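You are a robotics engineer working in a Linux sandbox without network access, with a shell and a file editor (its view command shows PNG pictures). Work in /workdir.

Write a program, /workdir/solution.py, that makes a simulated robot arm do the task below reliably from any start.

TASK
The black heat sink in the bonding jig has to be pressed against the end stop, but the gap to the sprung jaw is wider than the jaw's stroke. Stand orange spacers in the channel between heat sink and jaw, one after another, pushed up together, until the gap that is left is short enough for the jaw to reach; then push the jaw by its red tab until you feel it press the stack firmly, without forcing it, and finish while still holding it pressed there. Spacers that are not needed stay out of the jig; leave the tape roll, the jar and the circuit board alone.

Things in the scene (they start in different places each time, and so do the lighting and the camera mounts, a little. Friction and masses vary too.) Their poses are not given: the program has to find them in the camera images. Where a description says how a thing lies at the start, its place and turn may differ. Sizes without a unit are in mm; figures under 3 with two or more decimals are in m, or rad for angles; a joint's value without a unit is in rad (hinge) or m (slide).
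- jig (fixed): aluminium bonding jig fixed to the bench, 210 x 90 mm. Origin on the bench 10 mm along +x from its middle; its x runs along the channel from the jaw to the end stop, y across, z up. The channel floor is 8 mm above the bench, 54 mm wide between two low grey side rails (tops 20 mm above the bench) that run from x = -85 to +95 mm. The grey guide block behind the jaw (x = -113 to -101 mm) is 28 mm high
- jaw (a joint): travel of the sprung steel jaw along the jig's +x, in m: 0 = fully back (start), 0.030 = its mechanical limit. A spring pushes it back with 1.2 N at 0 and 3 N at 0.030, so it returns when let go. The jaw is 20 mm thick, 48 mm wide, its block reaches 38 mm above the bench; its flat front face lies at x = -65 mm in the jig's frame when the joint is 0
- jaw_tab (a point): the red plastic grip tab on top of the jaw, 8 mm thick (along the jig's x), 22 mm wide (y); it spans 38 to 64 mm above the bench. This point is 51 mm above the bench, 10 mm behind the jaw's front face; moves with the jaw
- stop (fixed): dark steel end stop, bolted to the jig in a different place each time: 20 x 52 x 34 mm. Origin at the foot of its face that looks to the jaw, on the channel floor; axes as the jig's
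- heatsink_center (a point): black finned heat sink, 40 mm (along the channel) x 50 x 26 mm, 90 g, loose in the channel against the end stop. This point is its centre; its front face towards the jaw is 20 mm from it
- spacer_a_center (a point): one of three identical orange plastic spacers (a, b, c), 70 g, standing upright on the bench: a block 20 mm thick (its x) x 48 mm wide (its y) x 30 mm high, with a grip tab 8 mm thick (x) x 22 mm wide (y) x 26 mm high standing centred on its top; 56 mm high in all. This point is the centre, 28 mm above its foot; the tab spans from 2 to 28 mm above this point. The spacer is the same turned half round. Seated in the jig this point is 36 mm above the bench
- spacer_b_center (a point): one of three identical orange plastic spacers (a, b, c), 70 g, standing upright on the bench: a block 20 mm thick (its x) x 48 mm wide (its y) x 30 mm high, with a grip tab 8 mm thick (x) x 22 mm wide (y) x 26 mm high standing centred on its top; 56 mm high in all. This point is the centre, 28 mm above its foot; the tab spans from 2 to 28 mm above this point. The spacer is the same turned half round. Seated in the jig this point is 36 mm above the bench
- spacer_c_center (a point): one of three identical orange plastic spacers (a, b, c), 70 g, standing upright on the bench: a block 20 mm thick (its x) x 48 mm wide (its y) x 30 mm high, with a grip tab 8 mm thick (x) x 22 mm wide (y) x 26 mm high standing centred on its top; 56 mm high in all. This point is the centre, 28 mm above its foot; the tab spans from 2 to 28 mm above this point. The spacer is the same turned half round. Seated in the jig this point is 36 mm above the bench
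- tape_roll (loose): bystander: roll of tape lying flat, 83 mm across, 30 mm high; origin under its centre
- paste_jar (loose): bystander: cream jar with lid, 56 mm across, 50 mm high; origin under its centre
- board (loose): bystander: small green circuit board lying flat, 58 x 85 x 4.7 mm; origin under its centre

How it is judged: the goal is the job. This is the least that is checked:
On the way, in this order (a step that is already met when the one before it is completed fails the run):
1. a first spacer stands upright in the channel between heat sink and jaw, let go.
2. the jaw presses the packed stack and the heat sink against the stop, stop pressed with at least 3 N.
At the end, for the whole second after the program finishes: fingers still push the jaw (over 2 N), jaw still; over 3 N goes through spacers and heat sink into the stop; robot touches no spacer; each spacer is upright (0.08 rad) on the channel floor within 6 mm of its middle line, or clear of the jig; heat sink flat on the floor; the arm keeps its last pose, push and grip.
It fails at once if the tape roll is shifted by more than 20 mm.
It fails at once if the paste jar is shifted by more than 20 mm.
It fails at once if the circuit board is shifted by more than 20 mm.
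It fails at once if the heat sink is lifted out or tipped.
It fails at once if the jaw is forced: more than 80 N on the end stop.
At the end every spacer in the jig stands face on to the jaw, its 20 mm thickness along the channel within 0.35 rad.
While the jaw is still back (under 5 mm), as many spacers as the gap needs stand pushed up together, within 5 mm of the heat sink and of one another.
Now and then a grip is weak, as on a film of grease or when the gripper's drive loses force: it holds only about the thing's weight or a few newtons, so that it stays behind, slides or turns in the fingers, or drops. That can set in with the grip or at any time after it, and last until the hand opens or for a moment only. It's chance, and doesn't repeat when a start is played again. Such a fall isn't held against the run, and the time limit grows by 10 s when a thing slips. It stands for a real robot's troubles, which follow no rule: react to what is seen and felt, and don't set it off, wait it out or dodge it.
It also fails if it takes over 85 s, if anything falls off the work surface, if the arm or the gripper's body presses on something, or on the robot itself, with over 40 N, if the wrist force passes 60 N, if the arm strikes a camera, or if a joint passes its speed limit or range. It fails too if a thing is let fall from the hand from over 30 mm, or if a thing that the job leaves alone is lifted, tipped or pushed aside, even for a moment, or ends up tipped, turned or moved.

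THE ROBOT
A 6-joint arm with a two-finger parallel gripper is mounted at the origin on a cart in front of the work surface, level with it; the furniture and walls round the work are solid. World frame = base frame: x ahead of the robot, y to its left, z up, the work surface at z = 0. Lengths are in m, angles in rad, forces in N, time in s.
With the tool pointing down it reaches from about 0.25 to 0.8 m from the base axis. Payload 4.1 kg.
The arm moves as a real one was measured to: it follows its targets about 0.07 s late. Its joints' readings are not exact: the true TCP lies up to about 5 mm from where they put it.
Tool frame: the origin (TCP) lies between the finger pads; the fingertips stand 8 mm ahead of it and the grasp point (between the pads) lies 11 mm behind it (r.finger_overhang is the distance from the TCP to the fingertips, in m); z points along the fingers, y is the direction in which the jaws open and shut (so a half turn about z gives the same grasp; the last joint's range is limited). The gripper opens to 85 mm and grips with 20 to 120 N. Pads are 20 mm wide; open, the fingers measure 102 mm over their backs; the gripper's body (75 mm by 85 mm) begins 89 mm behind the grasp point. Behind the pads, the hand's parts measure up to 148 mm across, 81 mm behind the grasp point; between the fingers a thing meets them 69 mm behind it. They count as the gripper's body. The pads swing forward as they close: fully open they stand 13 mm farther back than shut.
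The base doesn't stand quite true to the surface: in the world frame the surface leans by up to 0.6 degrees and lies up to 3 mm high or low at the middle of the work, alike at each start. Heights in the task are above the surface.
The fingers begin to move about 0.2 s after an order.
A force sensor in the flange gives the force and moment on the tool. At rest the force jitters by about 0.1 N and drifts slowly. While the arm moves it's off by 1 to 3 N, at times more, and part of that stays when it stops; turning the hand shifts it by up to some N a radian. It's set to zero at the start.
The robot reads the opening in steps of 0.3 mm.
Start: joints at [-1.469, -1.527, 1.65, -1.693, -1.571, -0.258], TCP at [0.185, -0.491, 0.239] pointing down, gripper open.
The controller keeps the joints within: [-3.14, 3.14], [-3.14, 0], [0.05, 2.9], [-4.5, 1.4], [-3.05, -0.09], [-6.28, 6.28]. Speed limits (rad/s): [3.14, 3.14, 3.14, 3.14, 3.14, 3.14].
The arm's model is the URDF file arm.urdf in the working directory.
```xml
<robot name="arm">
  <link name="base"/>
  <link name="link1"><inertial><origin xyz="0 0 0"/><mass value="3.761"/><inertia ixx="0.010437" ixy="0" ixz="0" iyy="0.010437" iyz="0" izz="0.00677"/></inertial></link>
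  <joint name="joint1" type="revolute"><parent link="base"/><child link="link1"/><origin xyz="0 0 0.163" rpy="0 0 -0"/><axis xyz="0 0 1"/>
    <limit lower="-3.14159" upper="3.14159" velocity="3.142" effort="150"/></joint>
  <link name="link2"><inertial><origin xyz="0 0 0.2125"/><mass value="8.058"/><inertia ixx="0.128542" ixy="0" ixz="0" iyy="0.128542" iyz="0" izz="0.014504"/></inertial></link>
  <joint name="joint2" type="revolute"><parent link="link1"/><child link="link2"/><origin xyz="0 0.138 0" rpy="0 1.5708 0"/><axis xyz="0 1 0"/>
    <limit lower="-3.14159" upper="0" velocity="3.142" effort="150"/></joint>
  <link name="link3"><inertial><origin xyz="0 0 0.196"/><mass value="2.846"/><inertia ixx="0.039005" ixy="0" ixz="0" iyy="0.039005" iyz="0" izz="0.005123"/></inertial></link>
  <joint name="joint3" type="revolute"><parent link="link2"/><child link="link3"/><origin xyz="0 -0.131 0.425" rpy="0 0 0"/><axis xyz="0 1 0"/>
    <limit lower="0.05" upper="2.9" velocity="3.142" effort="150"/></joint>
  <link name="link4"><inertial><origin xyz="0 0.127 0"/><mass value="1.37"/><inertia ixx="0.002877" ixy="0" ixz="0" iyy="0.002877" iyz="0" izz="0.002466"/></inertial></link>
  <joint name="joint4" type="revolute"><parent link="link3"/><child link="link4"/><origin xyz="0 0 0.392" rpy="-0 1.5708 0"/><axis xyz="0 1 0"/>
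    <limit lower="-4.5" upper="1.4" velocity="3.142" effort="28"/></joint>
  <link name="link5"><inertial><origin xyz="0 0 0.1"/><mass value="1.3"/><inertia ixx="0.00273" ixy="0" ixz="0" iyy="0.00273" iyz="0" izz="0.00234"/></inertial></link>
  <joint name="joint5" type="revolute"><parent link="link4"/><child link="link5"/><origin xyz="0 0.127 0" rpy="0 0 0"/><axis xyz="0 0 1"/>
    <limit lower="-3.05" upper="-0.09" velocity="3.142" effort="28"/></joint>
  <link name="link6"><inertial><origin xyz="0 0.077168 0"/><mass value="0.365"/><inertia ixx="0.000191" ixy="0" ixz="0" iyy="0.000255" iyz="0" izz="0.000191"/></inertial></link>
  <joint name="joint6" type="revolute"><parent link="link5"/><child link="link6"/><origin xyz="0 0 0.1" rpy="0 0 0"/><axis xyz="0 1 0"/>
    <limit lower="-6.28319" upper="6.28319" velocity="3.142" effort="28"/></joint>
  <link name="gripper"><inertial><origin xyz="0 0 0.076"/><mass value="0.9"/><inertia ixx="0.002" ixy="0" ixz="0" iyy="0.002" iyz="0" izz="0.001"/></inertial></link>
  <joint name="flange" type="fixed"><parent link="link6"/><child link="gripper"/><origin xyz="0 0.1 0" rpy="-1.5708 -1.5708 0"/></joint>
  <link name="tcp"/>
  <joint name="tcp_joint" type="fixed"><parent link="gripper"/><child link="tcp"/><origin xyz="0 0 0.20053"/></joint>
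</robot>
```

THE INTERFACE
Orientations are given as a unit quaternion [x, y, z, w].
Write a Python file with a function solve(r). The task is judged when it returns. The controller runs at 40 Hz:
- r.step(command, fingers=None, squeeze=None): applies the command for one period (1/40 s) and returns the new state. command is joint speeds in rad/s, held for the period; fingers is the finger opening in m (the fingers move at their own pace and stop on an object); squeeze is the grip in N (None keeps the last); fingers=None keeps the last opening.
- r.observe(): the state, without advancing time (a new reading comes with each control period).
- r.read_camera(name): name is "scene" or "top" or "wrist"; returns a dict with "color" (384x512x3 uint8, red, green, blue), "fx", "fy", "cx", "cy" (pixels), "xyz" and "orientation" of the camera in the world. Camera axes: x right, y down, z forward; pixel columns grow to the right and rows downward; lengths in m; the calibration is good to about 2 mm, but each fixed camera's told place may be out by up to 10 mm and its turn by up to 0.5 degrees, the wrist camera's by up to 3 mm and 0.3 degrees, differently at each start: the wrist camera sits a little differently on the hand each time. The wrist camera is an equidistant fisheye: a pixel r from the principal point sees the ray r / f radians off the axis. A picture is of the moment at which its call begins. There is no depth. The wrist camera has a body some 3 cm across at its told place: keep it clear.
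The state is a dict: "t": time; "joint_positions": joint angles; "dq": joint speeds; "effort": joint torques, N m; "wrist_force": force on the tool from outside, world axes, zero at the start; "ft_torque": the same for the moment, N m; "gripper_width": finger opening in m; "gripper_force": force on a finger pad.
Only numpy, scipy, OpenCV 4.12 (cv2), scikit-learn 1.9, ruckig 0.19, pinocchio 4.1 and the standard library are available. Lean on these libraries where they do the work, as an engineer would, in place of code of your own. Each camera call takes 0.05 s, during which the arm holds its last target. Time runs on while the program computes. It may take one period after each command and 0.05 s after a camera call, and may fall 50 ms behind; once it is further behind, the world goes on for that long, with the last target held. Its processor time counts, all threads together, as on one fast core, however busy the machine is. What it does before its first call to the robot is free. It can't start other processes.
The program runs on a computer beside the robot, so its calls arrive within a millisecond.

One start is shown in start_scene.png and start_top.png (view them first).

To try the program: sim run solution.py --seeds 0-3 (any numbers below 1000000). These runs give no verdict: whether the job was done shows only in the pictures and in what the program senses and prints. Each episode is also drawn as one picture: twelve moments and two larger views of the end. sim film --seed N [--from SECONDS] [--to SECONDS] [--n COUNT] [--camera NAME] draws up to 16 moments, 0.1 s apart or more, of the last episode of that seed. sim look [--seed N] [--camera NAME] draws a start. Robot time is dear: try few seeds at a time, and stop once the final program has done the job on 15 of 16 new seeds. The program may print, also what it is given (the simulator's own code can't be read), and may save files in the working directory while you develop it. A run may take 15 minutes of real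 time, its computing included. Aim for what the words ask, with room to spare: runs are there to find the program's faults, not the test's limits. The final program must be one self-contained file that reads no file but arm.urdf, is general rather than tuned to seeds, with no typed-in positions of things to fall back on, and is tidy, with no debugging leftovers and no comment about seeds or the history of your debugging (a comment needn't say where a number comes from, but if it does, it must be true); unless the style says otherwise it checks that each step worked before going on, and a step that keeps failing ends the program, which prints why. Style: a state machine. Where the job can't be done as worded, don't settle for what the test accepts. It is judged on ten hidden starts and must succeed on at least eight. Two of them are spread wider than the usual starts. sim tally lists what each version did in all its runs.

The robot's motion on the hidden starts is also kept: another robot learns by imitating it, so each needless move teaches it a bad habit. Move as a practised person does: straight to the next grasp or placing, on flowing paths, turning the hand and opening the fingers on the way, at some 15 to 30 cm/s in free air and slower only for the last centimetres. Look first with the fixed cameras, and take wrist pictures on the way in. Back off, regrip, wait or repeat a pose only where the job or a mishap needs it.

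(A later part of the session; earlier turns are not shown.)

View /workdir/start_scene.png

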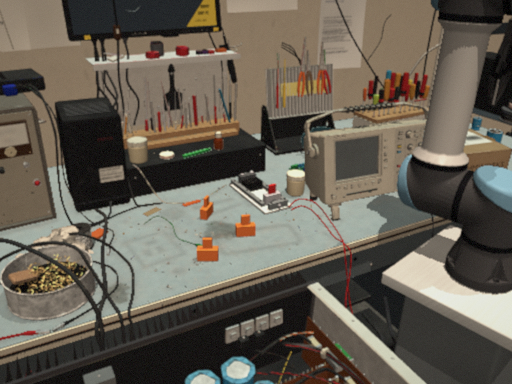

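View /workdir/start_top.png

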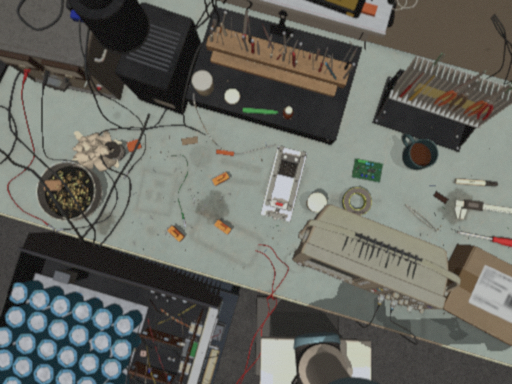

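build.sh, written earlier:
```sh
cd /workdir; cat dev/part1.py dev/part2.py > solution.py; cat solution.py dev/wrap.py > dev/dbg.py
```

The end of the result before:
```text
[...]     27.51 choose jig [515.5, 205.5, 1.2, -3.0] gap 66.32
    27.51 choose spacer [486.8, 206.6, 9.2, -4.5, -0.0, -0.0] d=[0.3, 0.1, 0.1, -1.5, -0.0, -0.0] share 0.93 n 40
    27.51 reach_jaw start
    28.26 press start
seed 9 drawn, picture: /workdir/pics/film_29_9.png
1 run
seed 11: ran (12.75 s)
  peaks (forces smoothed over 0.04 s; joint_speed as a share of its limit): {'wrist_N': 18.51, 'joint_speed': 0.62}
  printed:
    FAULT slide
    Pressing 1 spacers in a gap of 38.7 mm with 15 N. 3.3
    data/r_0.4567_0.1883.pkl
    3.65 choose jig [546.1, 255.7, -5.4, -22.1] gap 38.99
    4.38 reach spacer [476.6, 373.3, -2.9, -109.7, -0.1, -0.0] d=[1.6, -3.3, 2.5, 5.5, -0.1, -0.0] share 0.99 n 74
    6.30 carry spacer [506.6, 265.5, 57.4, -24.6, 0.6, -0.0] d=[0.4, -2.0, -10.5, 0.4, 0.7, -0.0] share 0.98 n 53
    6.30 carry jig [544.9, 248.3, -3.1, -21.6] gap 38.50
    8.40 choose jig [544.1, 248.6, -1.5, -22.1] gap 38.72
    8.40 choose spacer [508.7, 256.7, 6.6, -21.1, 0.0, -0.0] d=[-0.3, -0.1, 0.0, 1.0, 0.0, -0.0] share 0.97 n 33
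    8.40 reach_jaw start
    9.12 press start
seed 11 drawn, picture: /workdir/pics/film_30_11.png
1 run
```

```bash
cd /workdir; sim film --seed 3 --from 20 --to 31 --n 16; python dev/show.py data/r_0.4839_0.1834.pkl 22.2 26 | awk 'NR%4==0'
```

View /workdir/pics/a.png

```text
picture: /workdir/pics/part_0_3.png
22.275 reach     [530.9 299.4  39. ] [530.7 299.4  41.4] [-1.5  0.2 -0.3] 35.9 0.0
22.375 reach     [531.1 299.4  35. ] [531.  299.4  37.4] [-1.7  0.5 -0.2] 35.9 0.0
22.475 reach     [531.4 299.3  31. ] [531.2 299.4  33.4] [-2.  -0.1  0.1] 35.9 0.0
22.575 reach     [531.7 299.3  27. ] [531.5 299.3  29.4] [-1.7 -0.4 -0.1] 35.9 0.0
22.675 reach     [532.  299.3  23. ] [531.8 299.3  25.5] [-1.8 -0.6 -0.1] 35.9 0.0
22.775 reach     [532.2 299.3  19.3] [532.1 299.3  21.5] [-0.9  0.6 -0.7] 35.9 0.0
22.875 close     [532.3 299.3  18.8] [532.1 299.2  18.9] [-1.1 -0.1 -0.9] 35.9 0.0
22.975 close     [532.3 299.3  18.8] [532.2 299.2  18.7] [-1.   0.1 -0.1] 35.9 0.0
23.075 close     [532.3 299.3  18.8] [532.2 299.3  18.8] [-0.9  0.1 -0.5] 33.6 0.0
23.175 close     [532.3 299.3  18.8] [532.3 299.3  18.8] [-0.6  0.1  2.1] 19.1 23.8
23.275 set_aside [532.3 299.3  20.5] [532.2 299.3  19.1] [-0.8  0.2 -1.1] 18.4 31.9
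23.375 set_aside [532.3 299.3  31.3] [531.9 299.1  23.4] [-0.4 -0.7 -3.2] 18.4 31.8
23.475 set_aside [532.3 299.3  52.3] [531.8 299.1  38.3] [-0.9  0.1 -2.8] 18.4 31.8
23.575 set_aside [532.9 299.5  75.2] [532.2 299.3  61. ] [-1.5  0.  -2.2] 18.4 31.8
23.675 set_aside [540.5 301.6  90.3] [535.2 300.3  82. ] [-4.  -0.3 -0.2] 18.4 31.9
23.775 set_aside [556.1 306.1  94.5] [546.4 303.6  93.1] [-1.8 -0.4  0.1] 18.4 31.9
23.875 set_aside [570.6 310.3  94.6] [562.2 307.9  95. ] [-0.6  1.6 -0.9] 18.4 31.8
23.975 set_aside [576.2 311.9  94.6] [573.6 310.9  94.5] [-0.5  0.1 -1.2] 18.4 31.8
24.075 set_aside [576.4 311.9  91.6] [576.6 311.8  93.8] [-0.6  0.2 -1.2] 18.4 31.8
24.175 set_aside [576.4 311.9  84.7] [576.5 311.9  88.9] [-1.4  0.1 -0.9] 18.4 31.8
24.275 set_aside [576.4 311.9  77.7] [576.4 311.9  82. ] [-1.4  0.7 -1.2] 18.4 31.8
24.375 set_aside [576.4 311.9  70.7] [576.4 311.9  74.9] [-0.7 -0.2 -1.4] 18.4 31.8
24.475 set_aside [576.4 311.9  63.7] [576.4 311.9  67.9] [-1.9 -0.2 -1.3] 18.4 31.8
24.575 set_aside [576.4 311.9  56.7] [576.4 311.9  60.9] [-2.1  0.1 -0.3] 18.4 31.8
24.675 set_aside [576.4 311.9  49.7] [576.4 311.9  53.9] [-0.6 -0.4 -0.8] 18.4 31.8
24.775 set_aside [576.4 311.9  42.7] [576.4 311.9  46.9] [-1.1 -0.5 -1. ] 18.4 31.8
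24.875 set_aside [576.4 311.9  35.7] [576.4 311.9  39.9] [-1.3  0.  -0.7] 18.4 31.8
24.975 set_aside [576.4 311.9  28.8] [576.4 311.9  32.9] [-1.4  0.9 -1.3] 18.4 31.8
25.075 set_aside [576.4 311.9  25.8] [576.3 311.9  27. ] [-1.  -0.2 -2.4] 18.4 31.8
25.175 set_aside [576.4 311.9  24.7] [576.3 311.9  25.3] [-1.4  0.1 -1.1] 18.4 31.8
25.275 set_aside [576.4 311.9  23.2] [576.4 311.9  24. ] [-1.   0.1 -1.3] 18.4 31.8
25.375 set_aside [576.4 311.9  21.7] [576.4 311.9  22.5] [-1.  -0.1 -1.3] 18.4 31.8
25.475 set_aside [576.4 311.9  20.2] [576.4 311.9  21. ] [-1.  -0.2 -0.9] 18.4 31.8
25.575 set_aside [576.4 311.9  18.7] [576.4 311.9  19.5] [-1.6 -0.  -1.2] 18.4 31.8
25.675 set_aside [576.4 311.9  18.4] [576.5 312.   18.2] [-0.9 -0.1  3. ] 18.4 32.3
25.775 set_aside [576.4 311.9  18.4] [576.5 312.   18.5] [-1.7 -0.   0.8] 18.4 32.0
25.875 set_aside [576.4 311.9  18.4] [576.5 312.   18.5] [-1.7  0.   0.4] 18.4 32.0
25.975 recover   [576.4 311.9  18.5] [576.4 311.9  18.4] [-1.4 -0.2 -0.4] 31.6 0.0
```

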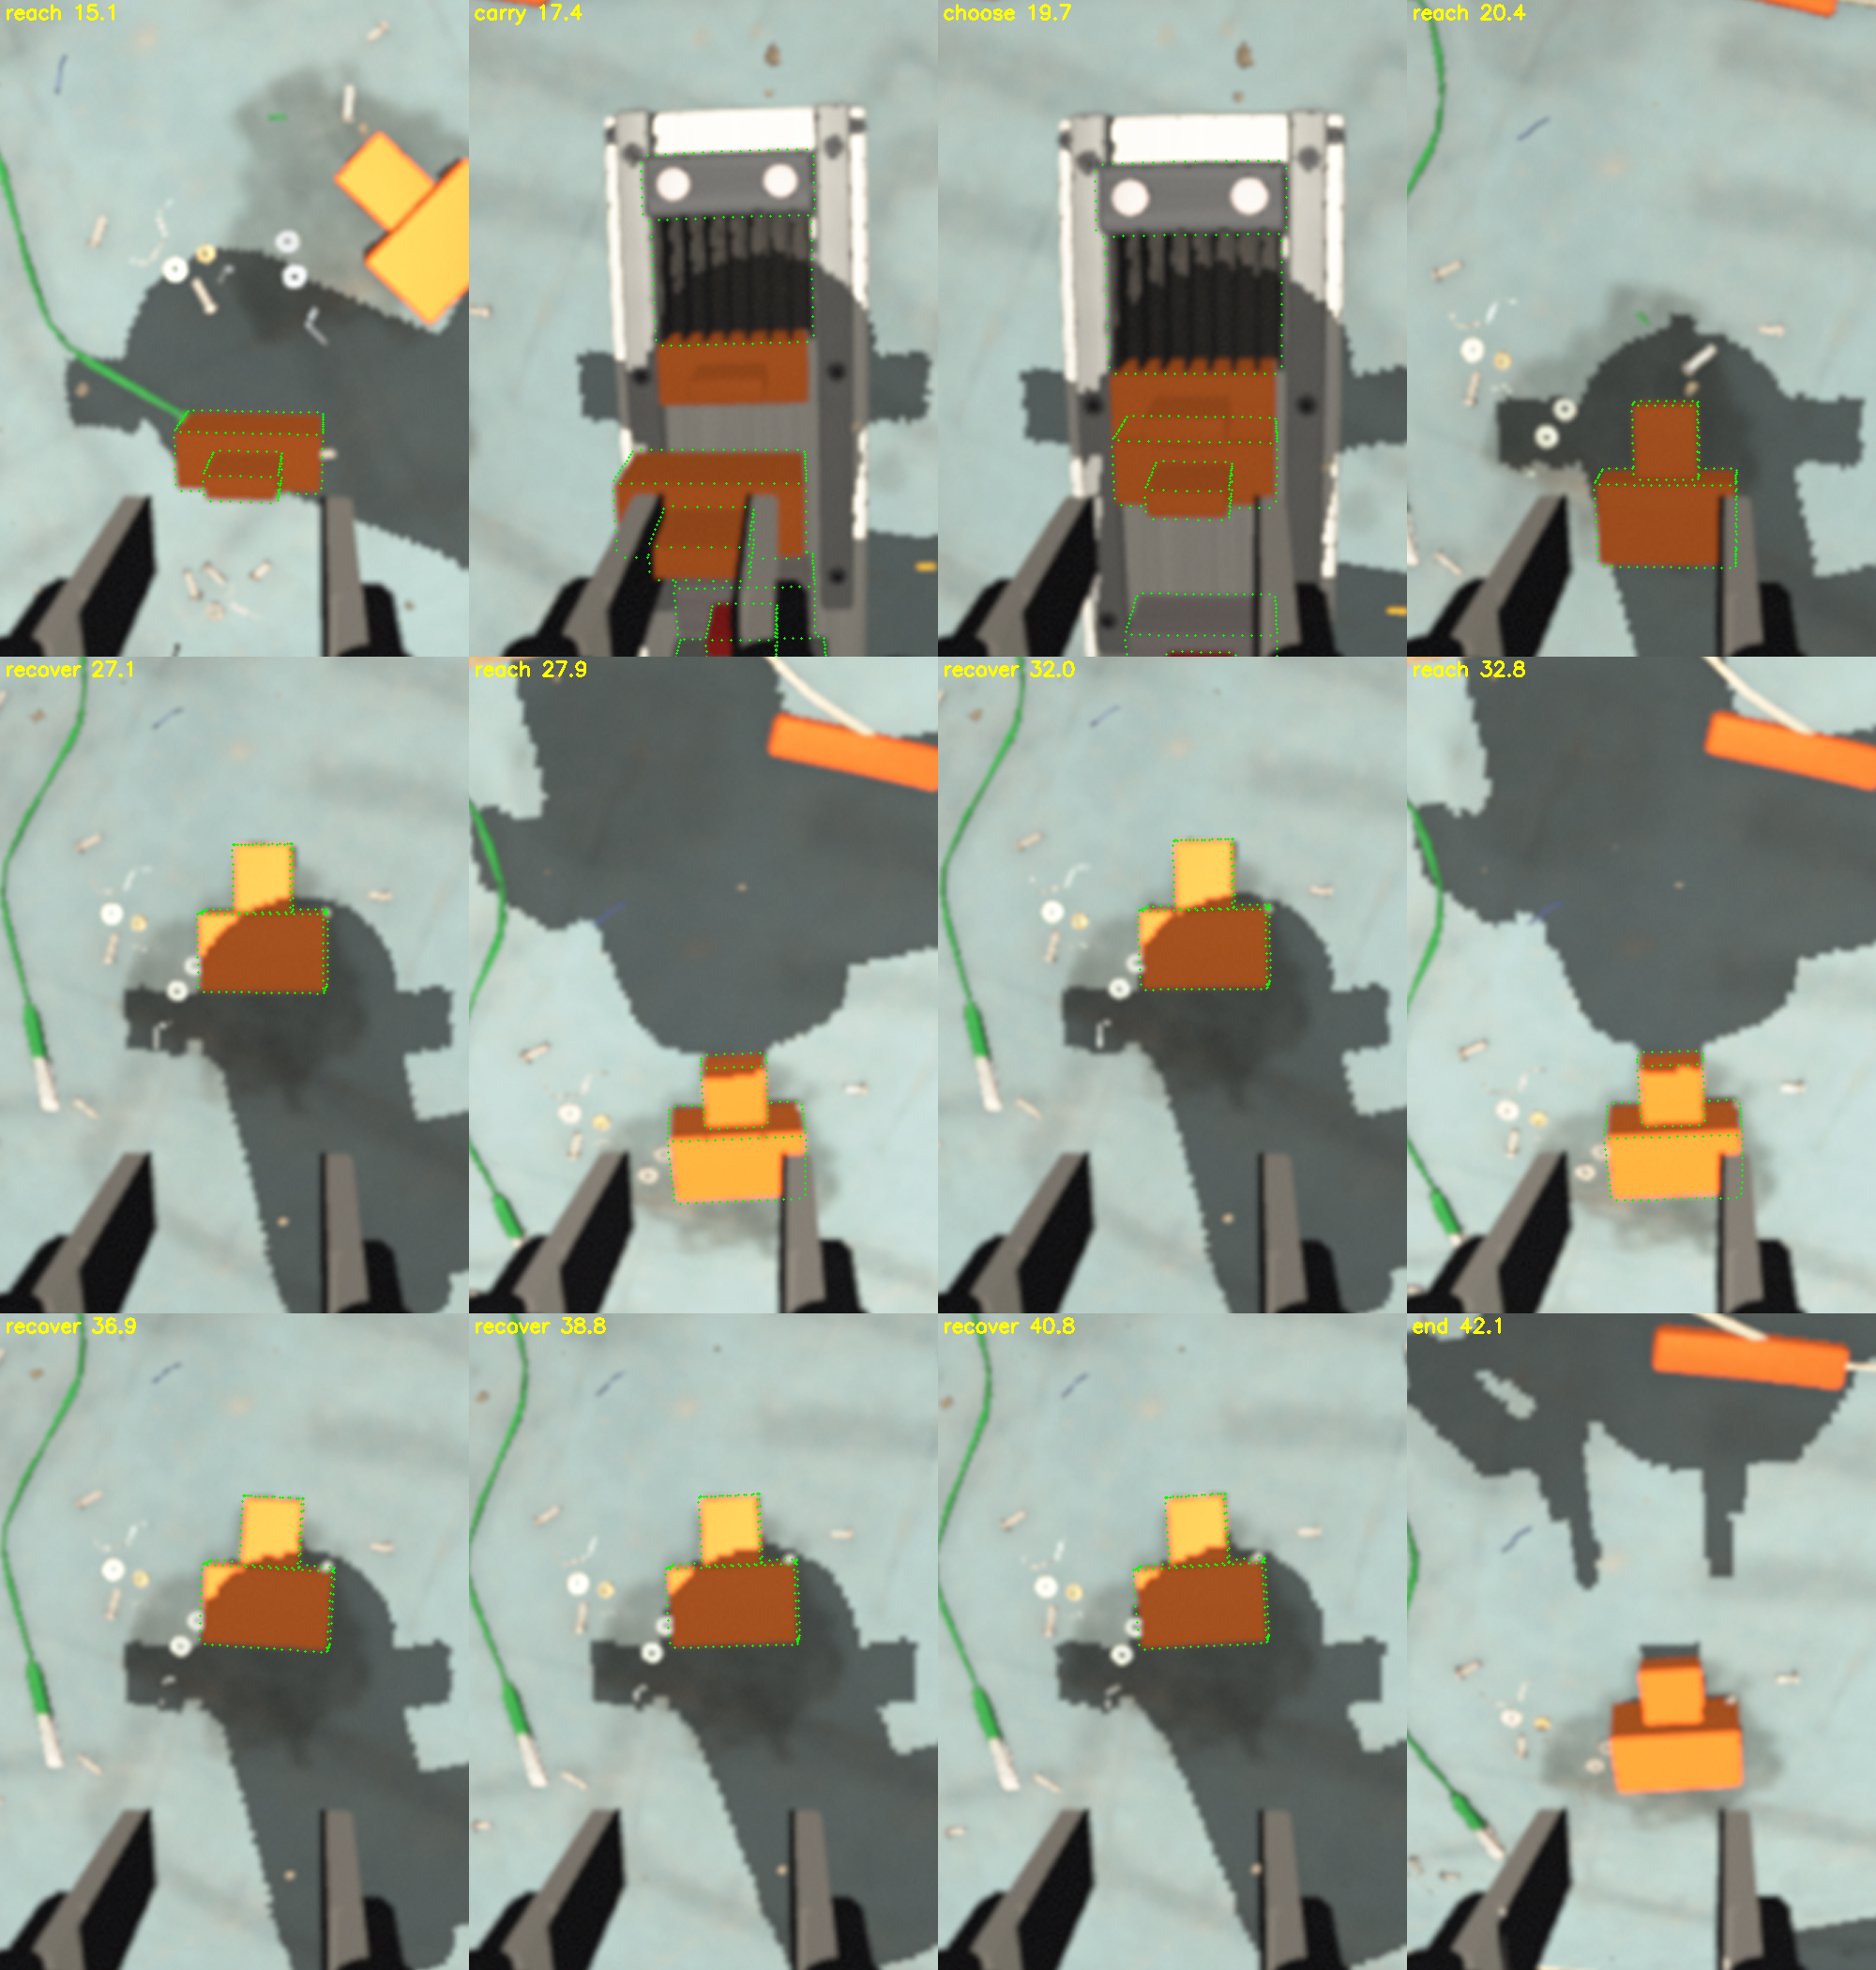

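```bash
cd /workdir; python - <<'E'
import sys;sys.path.insert(0,'dev');from ed import F
f=F('dev/part1.py')
f.rep('''Fit = namedtuple("Fit", "pose share points")
''','''Fit = namedtuple("Fit", "pose share points")


def freedom_of(pose):
    """A spacer that rests on a face can only slide and turn on it."""
    if np.abs(pose.rotation[2]).max() < 0.9999:
        return ASKEW
    return (STANDING.reshape(2, 3) @ pose.rotation ** 2).ravel()
''')
f=F('dev/part2.py')
f.between("    def step(self, pace","        joints = np.clip(",'''    def inverse(self, wanted, iterations):
        """Joint angles for a tool pose, by damped Newton steps from the present target."""
        joints = self.joints
        for _ in range(iterations):
            reached = self.forward(joints)
            error = np.r_[wanted.translation - reached.translation,
                          pin.log3(wanted.rotation @ reached.rotation.T)]
            jacobian = pin.computeFrameJacobian(self.model, self.data, joints, self.tcp,
                                                pin.LOCAL_WORLD_ALIGNED)
            change = np.linalg.solve(jacobian.T @ jacobian + 1e-5 * np.eye(6), jacobian.T @ error)
            joints = joints + change / max(1.0, np.abs(change).max() / 0.4)
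        return joints

    def can_reach(self, tool):
        """Whether the arm gets there with its elbow and wrist well bent."""
        joints = self.inverse(tool, 16)
        return (np.linalg.norm(pin.log6(self.forward(joints).actInv(tool)).vector) < 1e-3
                and 0.4 < joints[2] < 2.7 and -2.7 < joints[4] < -0.45)

    def step(self, pace=1.0):
        for stroke in self.strokes:
            stroke.time += PERIOD * pace
        self.strokes = [stroke for stroke in self.strokes if stroke.time_left > 0]
        wanted = tool_pose(self.target)
        joints = self.inverse(wanted, 2)
''')
f.rep('''joints = np.clip(joints, self.model.lowerPositionLimit + 0.02, self.model.upperPositionLimit - 0.02)''','''joints = np.clip(joints, self.model.lowerPositionLimit + 0.02,
                         self.model.upperPositionLimit - 0.02)''')
f.rep('''Grasp = namedtuple("Grasp", "grip width square")    # grip: the spacer's pose in the tool's frame''','''# grip: the spacer's pose in the tool's frame; slant: the angle between the fingers and the tab.
Grasp = namedtuple("Grasp", "grip width slant square")''')
f.between("def hand_fits","# ------------------------------------------------------------- state",'''def grasps(pose, heading):
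    """The ways to hold a spacer's tab: square on and deep first, with the hand turned least."""
    turns = sorted((0, np.pi), key=lambda turn: -np.cos(yaw_of(pose) + turn - heading))
    for slant, across, depth, turn, side in itertools.product(
            np.radians([0, 22, 45, 67, 90]), (False, True), (10, 5, 0), turns, (1, -1)):
        tool = (frame(SPACER_TAB, turn + across * np.pi / 2, side * slant) * HAND_DOWN
                * frame((0, 0, depth * MM - FINGERTIP)))
        yield Grasp(tool.inverse(), (8 if across else 22) * MM, slant, slant == 0 and not across)


def backed_off(tool, distance):
    return tool * frame((0, 0, -distance))


def lowest_point(pose):
    return to_world(pose, SPACER_EDGES[0])[:, 2].min()


def upright(pose, height):
    return frame((*pose.translation[:2], height), yaw_of(pose))


''')
f.between("    def run(self):\n        self.arm.connect","    # What is known",'''    def run(self):
        self.arm.connect(self.robot)
        state = self.survey
        while state:
            try:
                state = state()
            except Mishap as mishap:
                print(f"{self.arm.state['t']:.1f} s, {state.__name__}: {mishap}")
                self.mishaps += 1
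                if state not in (self.survey, self.enter):
                    state = self.recover
            if self.mishaps > MOST_MISHAPS:
                print("Giving up: the steps keep failing.")
                return

''')
f.rep("MOST_MISHAPS = 6","MOST_MISHAPS = 8")
f.rep('''    def depart(self''','''    def hand_fits(self, tool, opening, solids):
        """Whether the hand can be at this pose and just above it, clear of bench and solids."""
        if tilt_of(tool * HAND_DOWN) > STEEPEST_HAND or abs(yaw_of(tool)) > 2.6:
            return False
        points = to_world(tool, hand_points(opening))
        return (points[:, 2].min() > self.bench + 2 * MM and is_clear(points, solids, 1 * MM)
                and self.arm.can_reach(frame(CARRY_HEIGHT * UP) * backed_off(tool, APPROACH)))

    def plan_grasp(self, pose):
        solids = self.obstacles + [(pose, SPACER_BOXES[0])]
        return next((grasp for grasp in grasps(pose, yaw_of(self.jig.pose))
                     if self.hand_fits(pose * grasp.grip.inverse(), grasp.width + 14 * MM, solids)),
                    None)

    def depart(self''')
f.rep("self.grasp = plan_grasp(self.spacers[self.index], self.obstacles, self.bench, heading)","self.grasp = self.plan_grasp(self.spacers[self.index])")
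f.rep('''        print("Giving up: no spacer is left that the fingers can get at.")
        return None
''','''        self.index = None
        self.last_seen = np.mean([pose.translation for pose in [self.jig.pose, *self.homes]], axis=0)
        raise Mishap("no spacer is in sight that the fingers can get at")
''')
f.rep('''        if self.choose() != self.reach:
            return None
''','''        self.choose()
''')
f.rep('''        following = self.choose()
        if following is None:
            return None
        above = self.above_grasp() if following == self.reach else self.above_jaw()
        self.depart(above)
''','''        self.depart(self.above_grasp() if self.choose() == self.reach else self.above_jaw())
''')
f.between("    def above_grasp","    def close",'''    def above_grasp(self):
        tool = backed_off(self.grasp_tool(), APPROACH)
        return frame(max(self.bench + HOP_HEIGHT - tool.translation[2], 0) * UP) * tool

    def sight_spacer(self):
        """Correct the chosen spacer's pose, and the hand's way to it, by a wrist picture."""
        view, pose = self.arm.look(), self.spacers[self.index]
        fit = self.refit([view], pose, freedom_of(pose))
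        if fit.share < 0.9:
            wider = self.refit([view], pose, freedom_of(pose), (24, 12, 6, 3))
            fit = max(fit, wider, key=lambda f: f.share)
        if fit.share < GOOD_FIT:
            self.arm.brake()
            raise Mishap("the spacer is not where it was expected")
        self.spacers[self.index] = self.at_rest(fit.pose)

    def reach(self):
        """Come down on the tab of a standing spacer, looking on the way in."""
        arm, pose = self.arm, self.spacers[self.index]
        self.last_seen = pose.translation
        if tilt_of(pose) > 0.05 or not self.grasp.square:
            return self.reach_fallen
        arm.opening = OPENING
        self.fly(self.above_grasp())
        arm.move(self.grasp_tool(), NEAR_SPEED)
        arm.run(lambda: arm.target[2] < self.above_grasp().translation[2] - 3 * MM)
        self.sight_spacer()
        arm.move(self.grasp_tool(), NEAR_SPEED)
        arm.finish(FINGER_LEAD)
        return self.close

    def reach_fallen(self):
        """Come in along the fingers on a spacer that leans or lies, feeling for what is under it."""
        arm = self.arm
        arm.opening = self.grasp.width + 14 * MM
        self.fly(self.above_grasp())
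        arm.move(backed_off(self.grasp_tool(), APPROACH), NEAR_SPEED)
        arm.finish(0.05)
        self.sight_spacer()
        tool = self.grasp_tool()
        arm.move(backed_off(tool, APPROACH), NEAR_SPEED)
        arm.finish(0.15)
        arm.move(backed_off(tool, 5 * MM), 0.06)
        arm.finish()
        low = to_world(tool, hand_points(arm.opening))[:, 2].min() < self.bench + 5 * MM
        if arm.feel(tool.rotation[:, 2], TOUCH_FORCE, (9 if low else 4) * MM, 0.015):
            arm.shift(2 * MM * HEIGHT, NEAR_SPEED)
        return self.close

''')
f.rep("PACKED_GAP =","APPROACH = 35 * MM              # the straight way in along the fingers\nFINGER_LEAD = 0.25              # the fingers are ordered shut this long before the hand arrives\nPACKED_GAP =")
f.rep("        lowest = to_world(arm.tool * grip, SPACER_EDGES[0])[:, 2].min()\n        height = max(arm.goal[2] + self.bench + CARRY_HEIGHT - lowest,","        height = max(arm.goal[2] + self.bench + CARRY_HEIGHT - lowest_point(arm.tool * grip),")
f.rep("arm.move(frame(8 * MM * UP) * spot, 0.07)","arm.move(frame(7 * MM * UP) * spot, 0.09)")
f.between("    def free_spot","    def recover",'''    def free_spot(self):
        """A tool pose that puts the held spacer down near where the spacers first stood.

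        It is stood upright if the grip allows, else laid so that the next grasp can stand it up.
        """
        to_tool, here, solids = self.grasp.grip.inverse(), self.arm.tool, self.obstacles
        offsets = np.array(list(itertools.product((0, -35, 35), (0, -35, 35), (0,)))) * MM
        places = sorted((home.translation + offset for home in self.homes for offset in offsets),
                        key=lambda place: np.linalg.norm(place - here.translation))
        rests = [frame(pitch=pitch, roll=roll) for pitch, roll in
                 np.array([(0, 0), (1, 0), (-1, 0), (0, 1), (0, -1)]) * np.pi / 2]
        for rest, turn, place in itertools.product(rests, (0, 0.8, -0.8, 1.6, -1.6, 2.4, -2.4), places):
            if tilt_of(rest * to_tool * HAND_DOWN) > STEEPEST_HAND:
                continue
            pose = frame((*place[:2], self.bench - lowest_point(rest)),
                         yaw_of(here) - yaw_of(rest * to_tool) + turn) * rest
            if (is_clear(to_world(pose, SPACER_EDGES[0]), solids, 15 * MM)
                    and self.hand_fits(pose * to_tool, OPENING, solids)):
                regrasp = self.plan_grasp(pose)
                if regrasp is not None and regrasp.slant < STEEPEST_HAND:
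                    return pose * to_tool
        return None

''')
f.rep('''        self.fly(frame((*self.last_seen[:2], self.bench + 0.15), heading) * frame((-30 * MM, 0, 0)) * HAND_DOWN, 0.0)
''','''        height = self.bench + (0.15 if len(self.spacers) == 3 else 0.24)
        lookout = frame((*self.last_seen[:2], height), heading) * frame((-30 * MM, 0, 0)) * HAND_DOWN
        self.fly(lookout, 0.0)
''')
f.rep('''            fit = self.refit(views if self.index == suspect else views[:1], pose,
                             STANDING if tilt_of(pose) == 0 else ASKEW)
''','''            fit = self.refit(views if self.index == suspect else views[:1], pose, freedom_of(pose))
''')
f.between("    def at_rest","    def jaw_tool",'''    def at_rest(self, pose):
        """The pose put flat on the bench or the channel's floor, if it is nearly so."""
        vertical = pose.rotation[2]
        axis = np.abs(vertical).argmax()
        turn = pin.Quaternion.FromTwoVectors(pose.rotation[:, axis] * np.sign(vertical[axis]), UP)
        middle = to_world(pose, SPACER_MIDDLE)
        flat = pin.SE3(turn.matrix() @ pose.rotation, middle) * frame(-SPACER_MIDDLE)
        on_jig = self.on_jig(pose)
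        drop = lowest_point(flat) - self.bench - (FLOOR if on_jig else 0.0)
        most_tilt, most_drop = (0.1, 5 * MM) if on_jig else (0.2, 10 * MM)
        if np.arccos(min(abs(vertical[axis]), 1)) > most_tilt or abs(drop) > most_drop:
            return pose
        return frame(-drop * UP) * flat

''')
f=F('dev/wrap.py');f.rep("reach close","reach reach_fallen close")
E
sh dev/build.sh
cat dev/dbg.py dev/faults.py > dev/flt.py; echo "_MODES={'0.4839':('topple',0),'0.4823':('back',1),'0.4567':('swing',0),'0.4641':('outer',2)}" >> dev/flt.py
mv data/r_* data/old; for s in 3-4 6 11; do sim run dev/flt.py --seeds $s; done | grep -v "choose jig\|carry jig"
```

```text
seed 3: ran (43.06 s, 0.26 s of it while the program computed)
  peaks (forces smoothed over 0.04 s; joint_speed as a share of its limit): {'wrist_N': 20.71, 'joint_speed': 0.8}
  printed:
    FAULT topple
    7.7 s, carry: injected
    Pressing 3 spacers in a gap of 82.6 mm with 16 N. 0.9
    data/r_0.4839_0.1834.pkl
    4.15 reach spacer [478.7, 308.7, 1.6, 16.1, 0.0, -0.0] d=[-0.3, -2.8, -0.0, 5.6, 0.0, -0.0] share 1.00 n 73
    7.67 recover start
    8.82 recover jig [561.8, 166.8, -0.7, 18.9] gap 82.58
    8.82 recover spacer [531.1, 339.1, 0.2, -20.9, -2.1, -0.0] d=[0.8, -2.3, 0.9, 0.1, -2.1, -0.0] share 0.72 n 87
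    8.82 recover spacer [489.2, 391.0, 2.8, -71.5, -0.1, -0.0] d=[1.8, -4.4, 3.5, 1.8, -0.1, -0.0] share 1.00 n 84
    8.82 recover spacer [488.0, 305.4, -0.5, 0.2, 0.0, 0.0] d=[8.5, -4.8, 0.2, -15.9, 0.0, 0.0] share 0.23 n 177
    8.82 recover search [485.7, 294.8, 2.6, -24.5, 149.4, -35.2] share 0.96 n 168  1.30s
    9.73 reach spacer [531.6, 337.7, -0.0, -20.5, -0.1, -0.0] d=[1.2, -1.3, 0.7, 0.4, -0.1, -0.0] share 0.98 n 66
    11.83 carry spacer [565.1, 169.9, 72.7, 17.9, 0.2, 0.1] d=[-0.1, -1.1, 0.0, -0.1, 0.2, 0.1] share 0.98 n 52
    14.08 choose spacer [568.5, 167.6, 9.0, 18.6, 0.0, 0.0] d=[0.2, 0.7, 0.0, -0.1, 0.0, 0.0] share 1.00 n 30
    15.13 reach spacer [488.9, 392.0, -0.2, -71.6, -0.0, -0.0] d=[-0.9, 0.6, 0.5, -0.1, -0.0, -0.0] share 0.99 n 78
    17.46 carry spacer [544.3, 165.4, 73.6, 17.0, 0.5, 0.0] d=[0.2, -1.0, -0.7, 0.2, 0.5, 0.0] share 0.98 n 53
    19.66 choose spacer [548.8, 163.6, 8.8, 17.9, -0.0, -0.0] d=[-0.4, 0.4, 0.1, -1.4, -0.0, -0.0] share 0.95 n 41
    20.96 reach_fallen spacer [486.7, 293.7, 8.7, -10.8, 157.0, -21.0] d=[0.6, -1.2, 0.9, -0.0, -0.1, 0.5] share 1.00 n 41
    22.38 set_aside start
    24.81 recover start
    25.96 recover jig [561.6, 167.9, 0.4, 18.6] gap 82.59
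    25.96 recover spacer [570.6, 170.3, 8.4, 20.5, 0.0, -0.0] d=[0.9, -0.1, -0.0, 1.9, 0.0, -0.0] share 1.00 n 40
    25.96 recover spacer [549.3, 165.9, 8.4, 18.1, 0.0, -0.0] d=[-0.8, -0.3, 0.0, 0.8, 0.0, -0.0] share 1.00 n 41
    25.96 recover spacer [478.0, 313.5, 5.6, -14.7, 156.9, -23.1] d=[4.8, 2.0, -0.7, -0.0, -0.1, 1.8] share 0.90 n 197
    27.51 reach_fallen spacer [480.2, 311.0, 8.0, 26.9, 157.0, 17.6] d=[2.4, -2.6, 2.0, 0.0, -0.1, -0.9] share 1.00 n 52
    29.31 set_aside start
    32.86 recover start
    34.08 recover jig [561.7, 167.1, -0.0, 18.8] gap 82.60
    34.08 recover spacer [569.7, 169.6, 8.3, 20.0, -0.0, 0.0] d=[-1.0, 0.3, 0.3, -0.7, -0.0, 0.0] share 0.95 n 22
    34.08 recover spacer [549.5, 165.6, 8.4, 17.6, -0.1, 0.0] d=[0.1, 0.6, 0.4, -0.7, -0.1, 0.0] share 0.97 n 60
    34.08 recover spacer [532.4, 308.1, -2.8, 9.2, -2.0, -0.0] d=[1.7, 1.3, -2.8, -0.1, -2.0, -0.0] share 0.98 n 185
    34.66 reach spacer [532.9, 307.1, 0.5, 10.5, -0.1, -0.0] d=[0.8, -1.1, 0.6, 1.3, -0.1, -0.0] share 1.00 n 77
    36.63 carry spacer [526.8, 162.9, 73.2, 18.6, 0.2, 0.0] d=[-0.1, -1.1, -0.1, 0.0, 0.2, 0.1] share 0.98 n 52
    38.83 choose spacer [529.2, 160.3, 9.5, 17.3, -0.0, -0.1] d=[0.1, 0.6, 0.1, -1.7, -0.0, -0.1] share 0.93 n 44
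    38.83 reach_jaw start
    39.58 press start
seed 4: ran (21.47 s, 0.25 s of it while the program computed)
  peaks (forces smoothed over 0.04 s; joint_speed as a share of its limit): {'wrist_N': 18.62, 'joint_speed': 0.46}
  printed:
    FAULT back
    13.0 s, carry: injected
    Pressing 2 spacers in a gap of 63.5 mm with 15 N. 0.0
    data/r_0.4823_0.1904.pkl
    4.30 reach spacer [581.7, 303.3, -3.4, -62.3, -0.1, -0.0] d=[0.0, 0.7, -0.0, 0.5, -0.1, -0.0] share 0.97 n 78
    6.12 carry spacer [538.4, 211.2, 69.3, -20.6, 0.4, -0.0] d=[-0.2, -1.0, -0.7, 0.2, 0.4, 0.0] share 0.98 n 53
    8.40 choose spacer [540.7, 207.7, 4.5, -19.0, 0.0, -0.0] d=[-0.3, 0.4, -0.0, 0.5, 0.0, -0.0] share 1.00 n 30
    9.18 reach spacer [549.6, 368.9, -4.8, -42.7, -0.0, 0.0] d=[-2.5, 1.0, -1.4, 9.7, -0.0, 0.0] share 0.99 n 78
    13.03 recover start
    13.82 recover jig [551.9, 206.1, -3.2, -19.3] gap 63.51
    13.82 recover spacer [417.5, 324.3, -3.2, 121.5, -0.0, -0.0] d=[-2.9, 0.9, 0.0, -4.2, -0.0, -0.0] share 1.00 n 26
    13.82 recover spacer [540.9, 209.2, 5.1, -20.3, -0.1, 0.0] d=[-0.3, 0.4, 0.3, -1.5, -0.1, 0.0] share 1.00 n 78
    13.82 recover spacer [549.6, 368.9, -3.2, -42.7, 0.0, 0.0] d=[0.0, 0.0, 0.0, -0.0, 0.0, 0.0] share 0.00 n 0
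    13.82 recover search [510.2, 214.3, 5.1, -5.7, 1.6, 4.6] share 0.97 n 104  1.35s
    14.65 reach spacer [511.1, 212.3, 4.8, -4.5, -0.0, -0.1] d=[0.8, -1.1, 0.0, 1.2, -0.0, -0.1] share 0.99 n 69
    15.40 carry spacer [510.4, 211.2, 4.8, -6.8, 1.4, -0.1] d=[-0.7, -1.1, 0.0, -2.3, 1.4, -0.1] share 1.00 n 35
    17.27 choose spacer [520.6, 211.3, 5.3, -17.8, -0.0, -0.0] d=[0.5, 0.1, 0.0, 1.4, -0.0, -0.0] share 0.98 n 43
    17.27 reach_jaw start
    18.02 press start
seed 3 drawn, picture: /workdir/pics/film_32_3.png
seed 4 drawn, picture: /workdir/pics/film_32_4.png
2 run
seed 6: ran (30.12 s, 0.28 s of it while the program computed)
  peaks (forces smoothed over 0.04 s; joint_speed as a share of its limit): {'wrist_N': 18.7, 'joint_speed': 0.65}
  printed:
    FAULT outer
    19.4 s, carry: injected
    Pressing 3 spacers in a gap of 70.0 mm with 15 N. 0.8
    data/r_0.4641_0.1724.pkl
    4.12 reach spacer [468.7, 300.9, 2.4, -124.6, -0.0, -0.0] d=[0.3, -4.7, -0.6, 1.0, -0.0, -0.0] share 0.97 n 73
    6.22 carry spacer [533.1, 133.9, 73.9, -22.5, 0.4, -0.1] d=[-0.2, -1.8, -2.4, 0.5, 0.4, -0.0] share 0.98 n 53
    8.55 choose spacer [538.3, 127.4, 9.6, -21.0, 0.0, 0.0] d=[-0.2, 0.4, 0.0, -0.2, 0.0, 0.0] share 1.00 n 29
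    9.60 reach spacer [628.9, 304.3, 2.1, -152.0, 0.0, 0.0] d=[0.3, -2.2, -0.9, 5.1, 0.0, 0.0] share 0.99 n 76
    11.85 carry spacer [516.9, 133.4, 73.8, -23.1, 0.2, -0.1] d=[-0.2, -1.7, -1.2, 0.5, 0.3, -0.1] share 0.98 n 53
    14.05 choose spacer [519.2, 131.4, 10.5, -21.5, -0.0, -0.0] d=[0.1, 0.2, 0.1, -1.0, -0.0, -0.0] share 0.93 n 41
    15.40 reach spacer [530.2, 443.4, 1.9, 9.5, 0.0, -0.0] d=[-1.0, -1.1, -1.1, -1.0, 0.0, -0.0] share 0.96 n 78
    19.35 recover start
    20.12 recover jig [544.1, 126.8, 1.7, -20.5] gap 70.02
    20.12 recover spacer [530.2, 443.4, 1.7, 9.5, -0.0, 0.0] d=[0.0, 0.0, 0.0, 0.0, 0.0, 0.0] share 0.00 n 0
    20.12 recover spacer [519.0, 132.4, 9.0, -21.0, -0.0, -0.0] d=[-1.2, -0.1, -0.7, 0.5, -0.0, -0.0] share 1.00 n 48
    20.12 recover spacer [540.3, 128.0, 9.0, -18.7, 0.0, -0.1] d=[0.9, -0.2, -0.8, 2.0, 0.0, -0.1] share 1.00 n 53
    20.12 recover search [499.0, 189.3, 11.3, 9.0, 1.5, -57.7] share 0.98 n 161  1.36s
    21.50 reach_fallen spacer [499.0, 190.6, 14.2, 8.2, 1.7, -58.4] d=[0.0, -0.5, 3.1, -0.5, 0.6, -0.6] share 0.99 n 68
    23.95 carry spacer [495.4, 136.6, 75.0, -16.5, 2.1, -1.7] d=[-0.2, -1.1, -0.2, 3.4, 2.0, 0.2] share 0.98 n 52
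    26.25 choose spacer [498.7, 135.9, 10.8, -22.0, -0.0, -0.0] d=[-0.8, 0.2, 0.1, -1.6, -0.0, -0.0] share 0.89 n 44
    26.25 reach_jaw start
    26.95 press start
seed 6 drawn, picture: /workdir/pics/film_33_6.png
1 run
seed 11: ran (19.47 s)
  peaks (forces smoothed over 0.04 s; joint_speed as a share of its limit): {'wrist_N': 18.61, 'joint_speed': 0.59}
  printed:
    FAULT swing
    7.0 s, carry: the hand bumped into something
    Pressing 1 spacers in a gap of 38.8 mm with 15 N. 3.2
    data/r_0.4567_0.1883.pkl
    4.38 reach spacer [476.6, 373.3, -2.9, -109.7, -0.1, -0.0] d=[1.6, -3.3, 2.5, 5.5, -0.1, -0.0] share 0.99 n 74
    6.38 carry spacer [514.7, 263.1, 69.1, -23.4, -19.9, 0.3] d=[8.9, -1.7, 1.3, 1.0, -20.5, 0.3] share 1.00 n 52
    6.97 recover start
    6.97 set_aside start
    9.70 recover start
    10.55 recover jig [545.2, 250.0, -2.4, -22.3] gap 38.52
    10.55 recover spacer [478.9, 376.4, -2.0, -22.4, -0.0, -0.0] d=[-0.3, 0.1, 0.4, -0.7, -0.0, -0.0] share 0.97 n 182
    10.55 recover spacer [469.7, 447.7, -2.1, 74.9, 0.2, -0.1] d=[-5.5, -0.5, 0.3, -8.9, 0.2, -0.1] share 0.87 n 90
    10.55 recover spacer [549.5, 420.4, -2.7, -82.1, -0.2, -0.0] d=[0.5, -5.1, -0.3, 1.6, -0.2, -0.0] share 0.85 n 87
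    11.12 reach spacer [480.0, 375.8, -2.4, -21.6, -0.1, -0.1] d=[1.2, -0.4, 0.0, 0.8, -0.1, -0.1] share 0.99 n 78
    13.00 carry spacer [505.3, 260.4, 70.5, -21.4, -0.1, -0.0] d=[-0.1, -2.1, -0.4, 1.0, -0.1, -0.0] share 0.98 n 52
    15.15 choose spacer [508.6, 256.5, 6.6, -21.9, 0.0, -0.0] d=[-0.3, -0.5, 0.0, 0.4, 0.0, -0.0] share 1.00 n 31
    15.15 reach_jaw start
    15.88 press start
seed 11 drawn, picture: /workdir/pics/film_34_11.png
1 run
```

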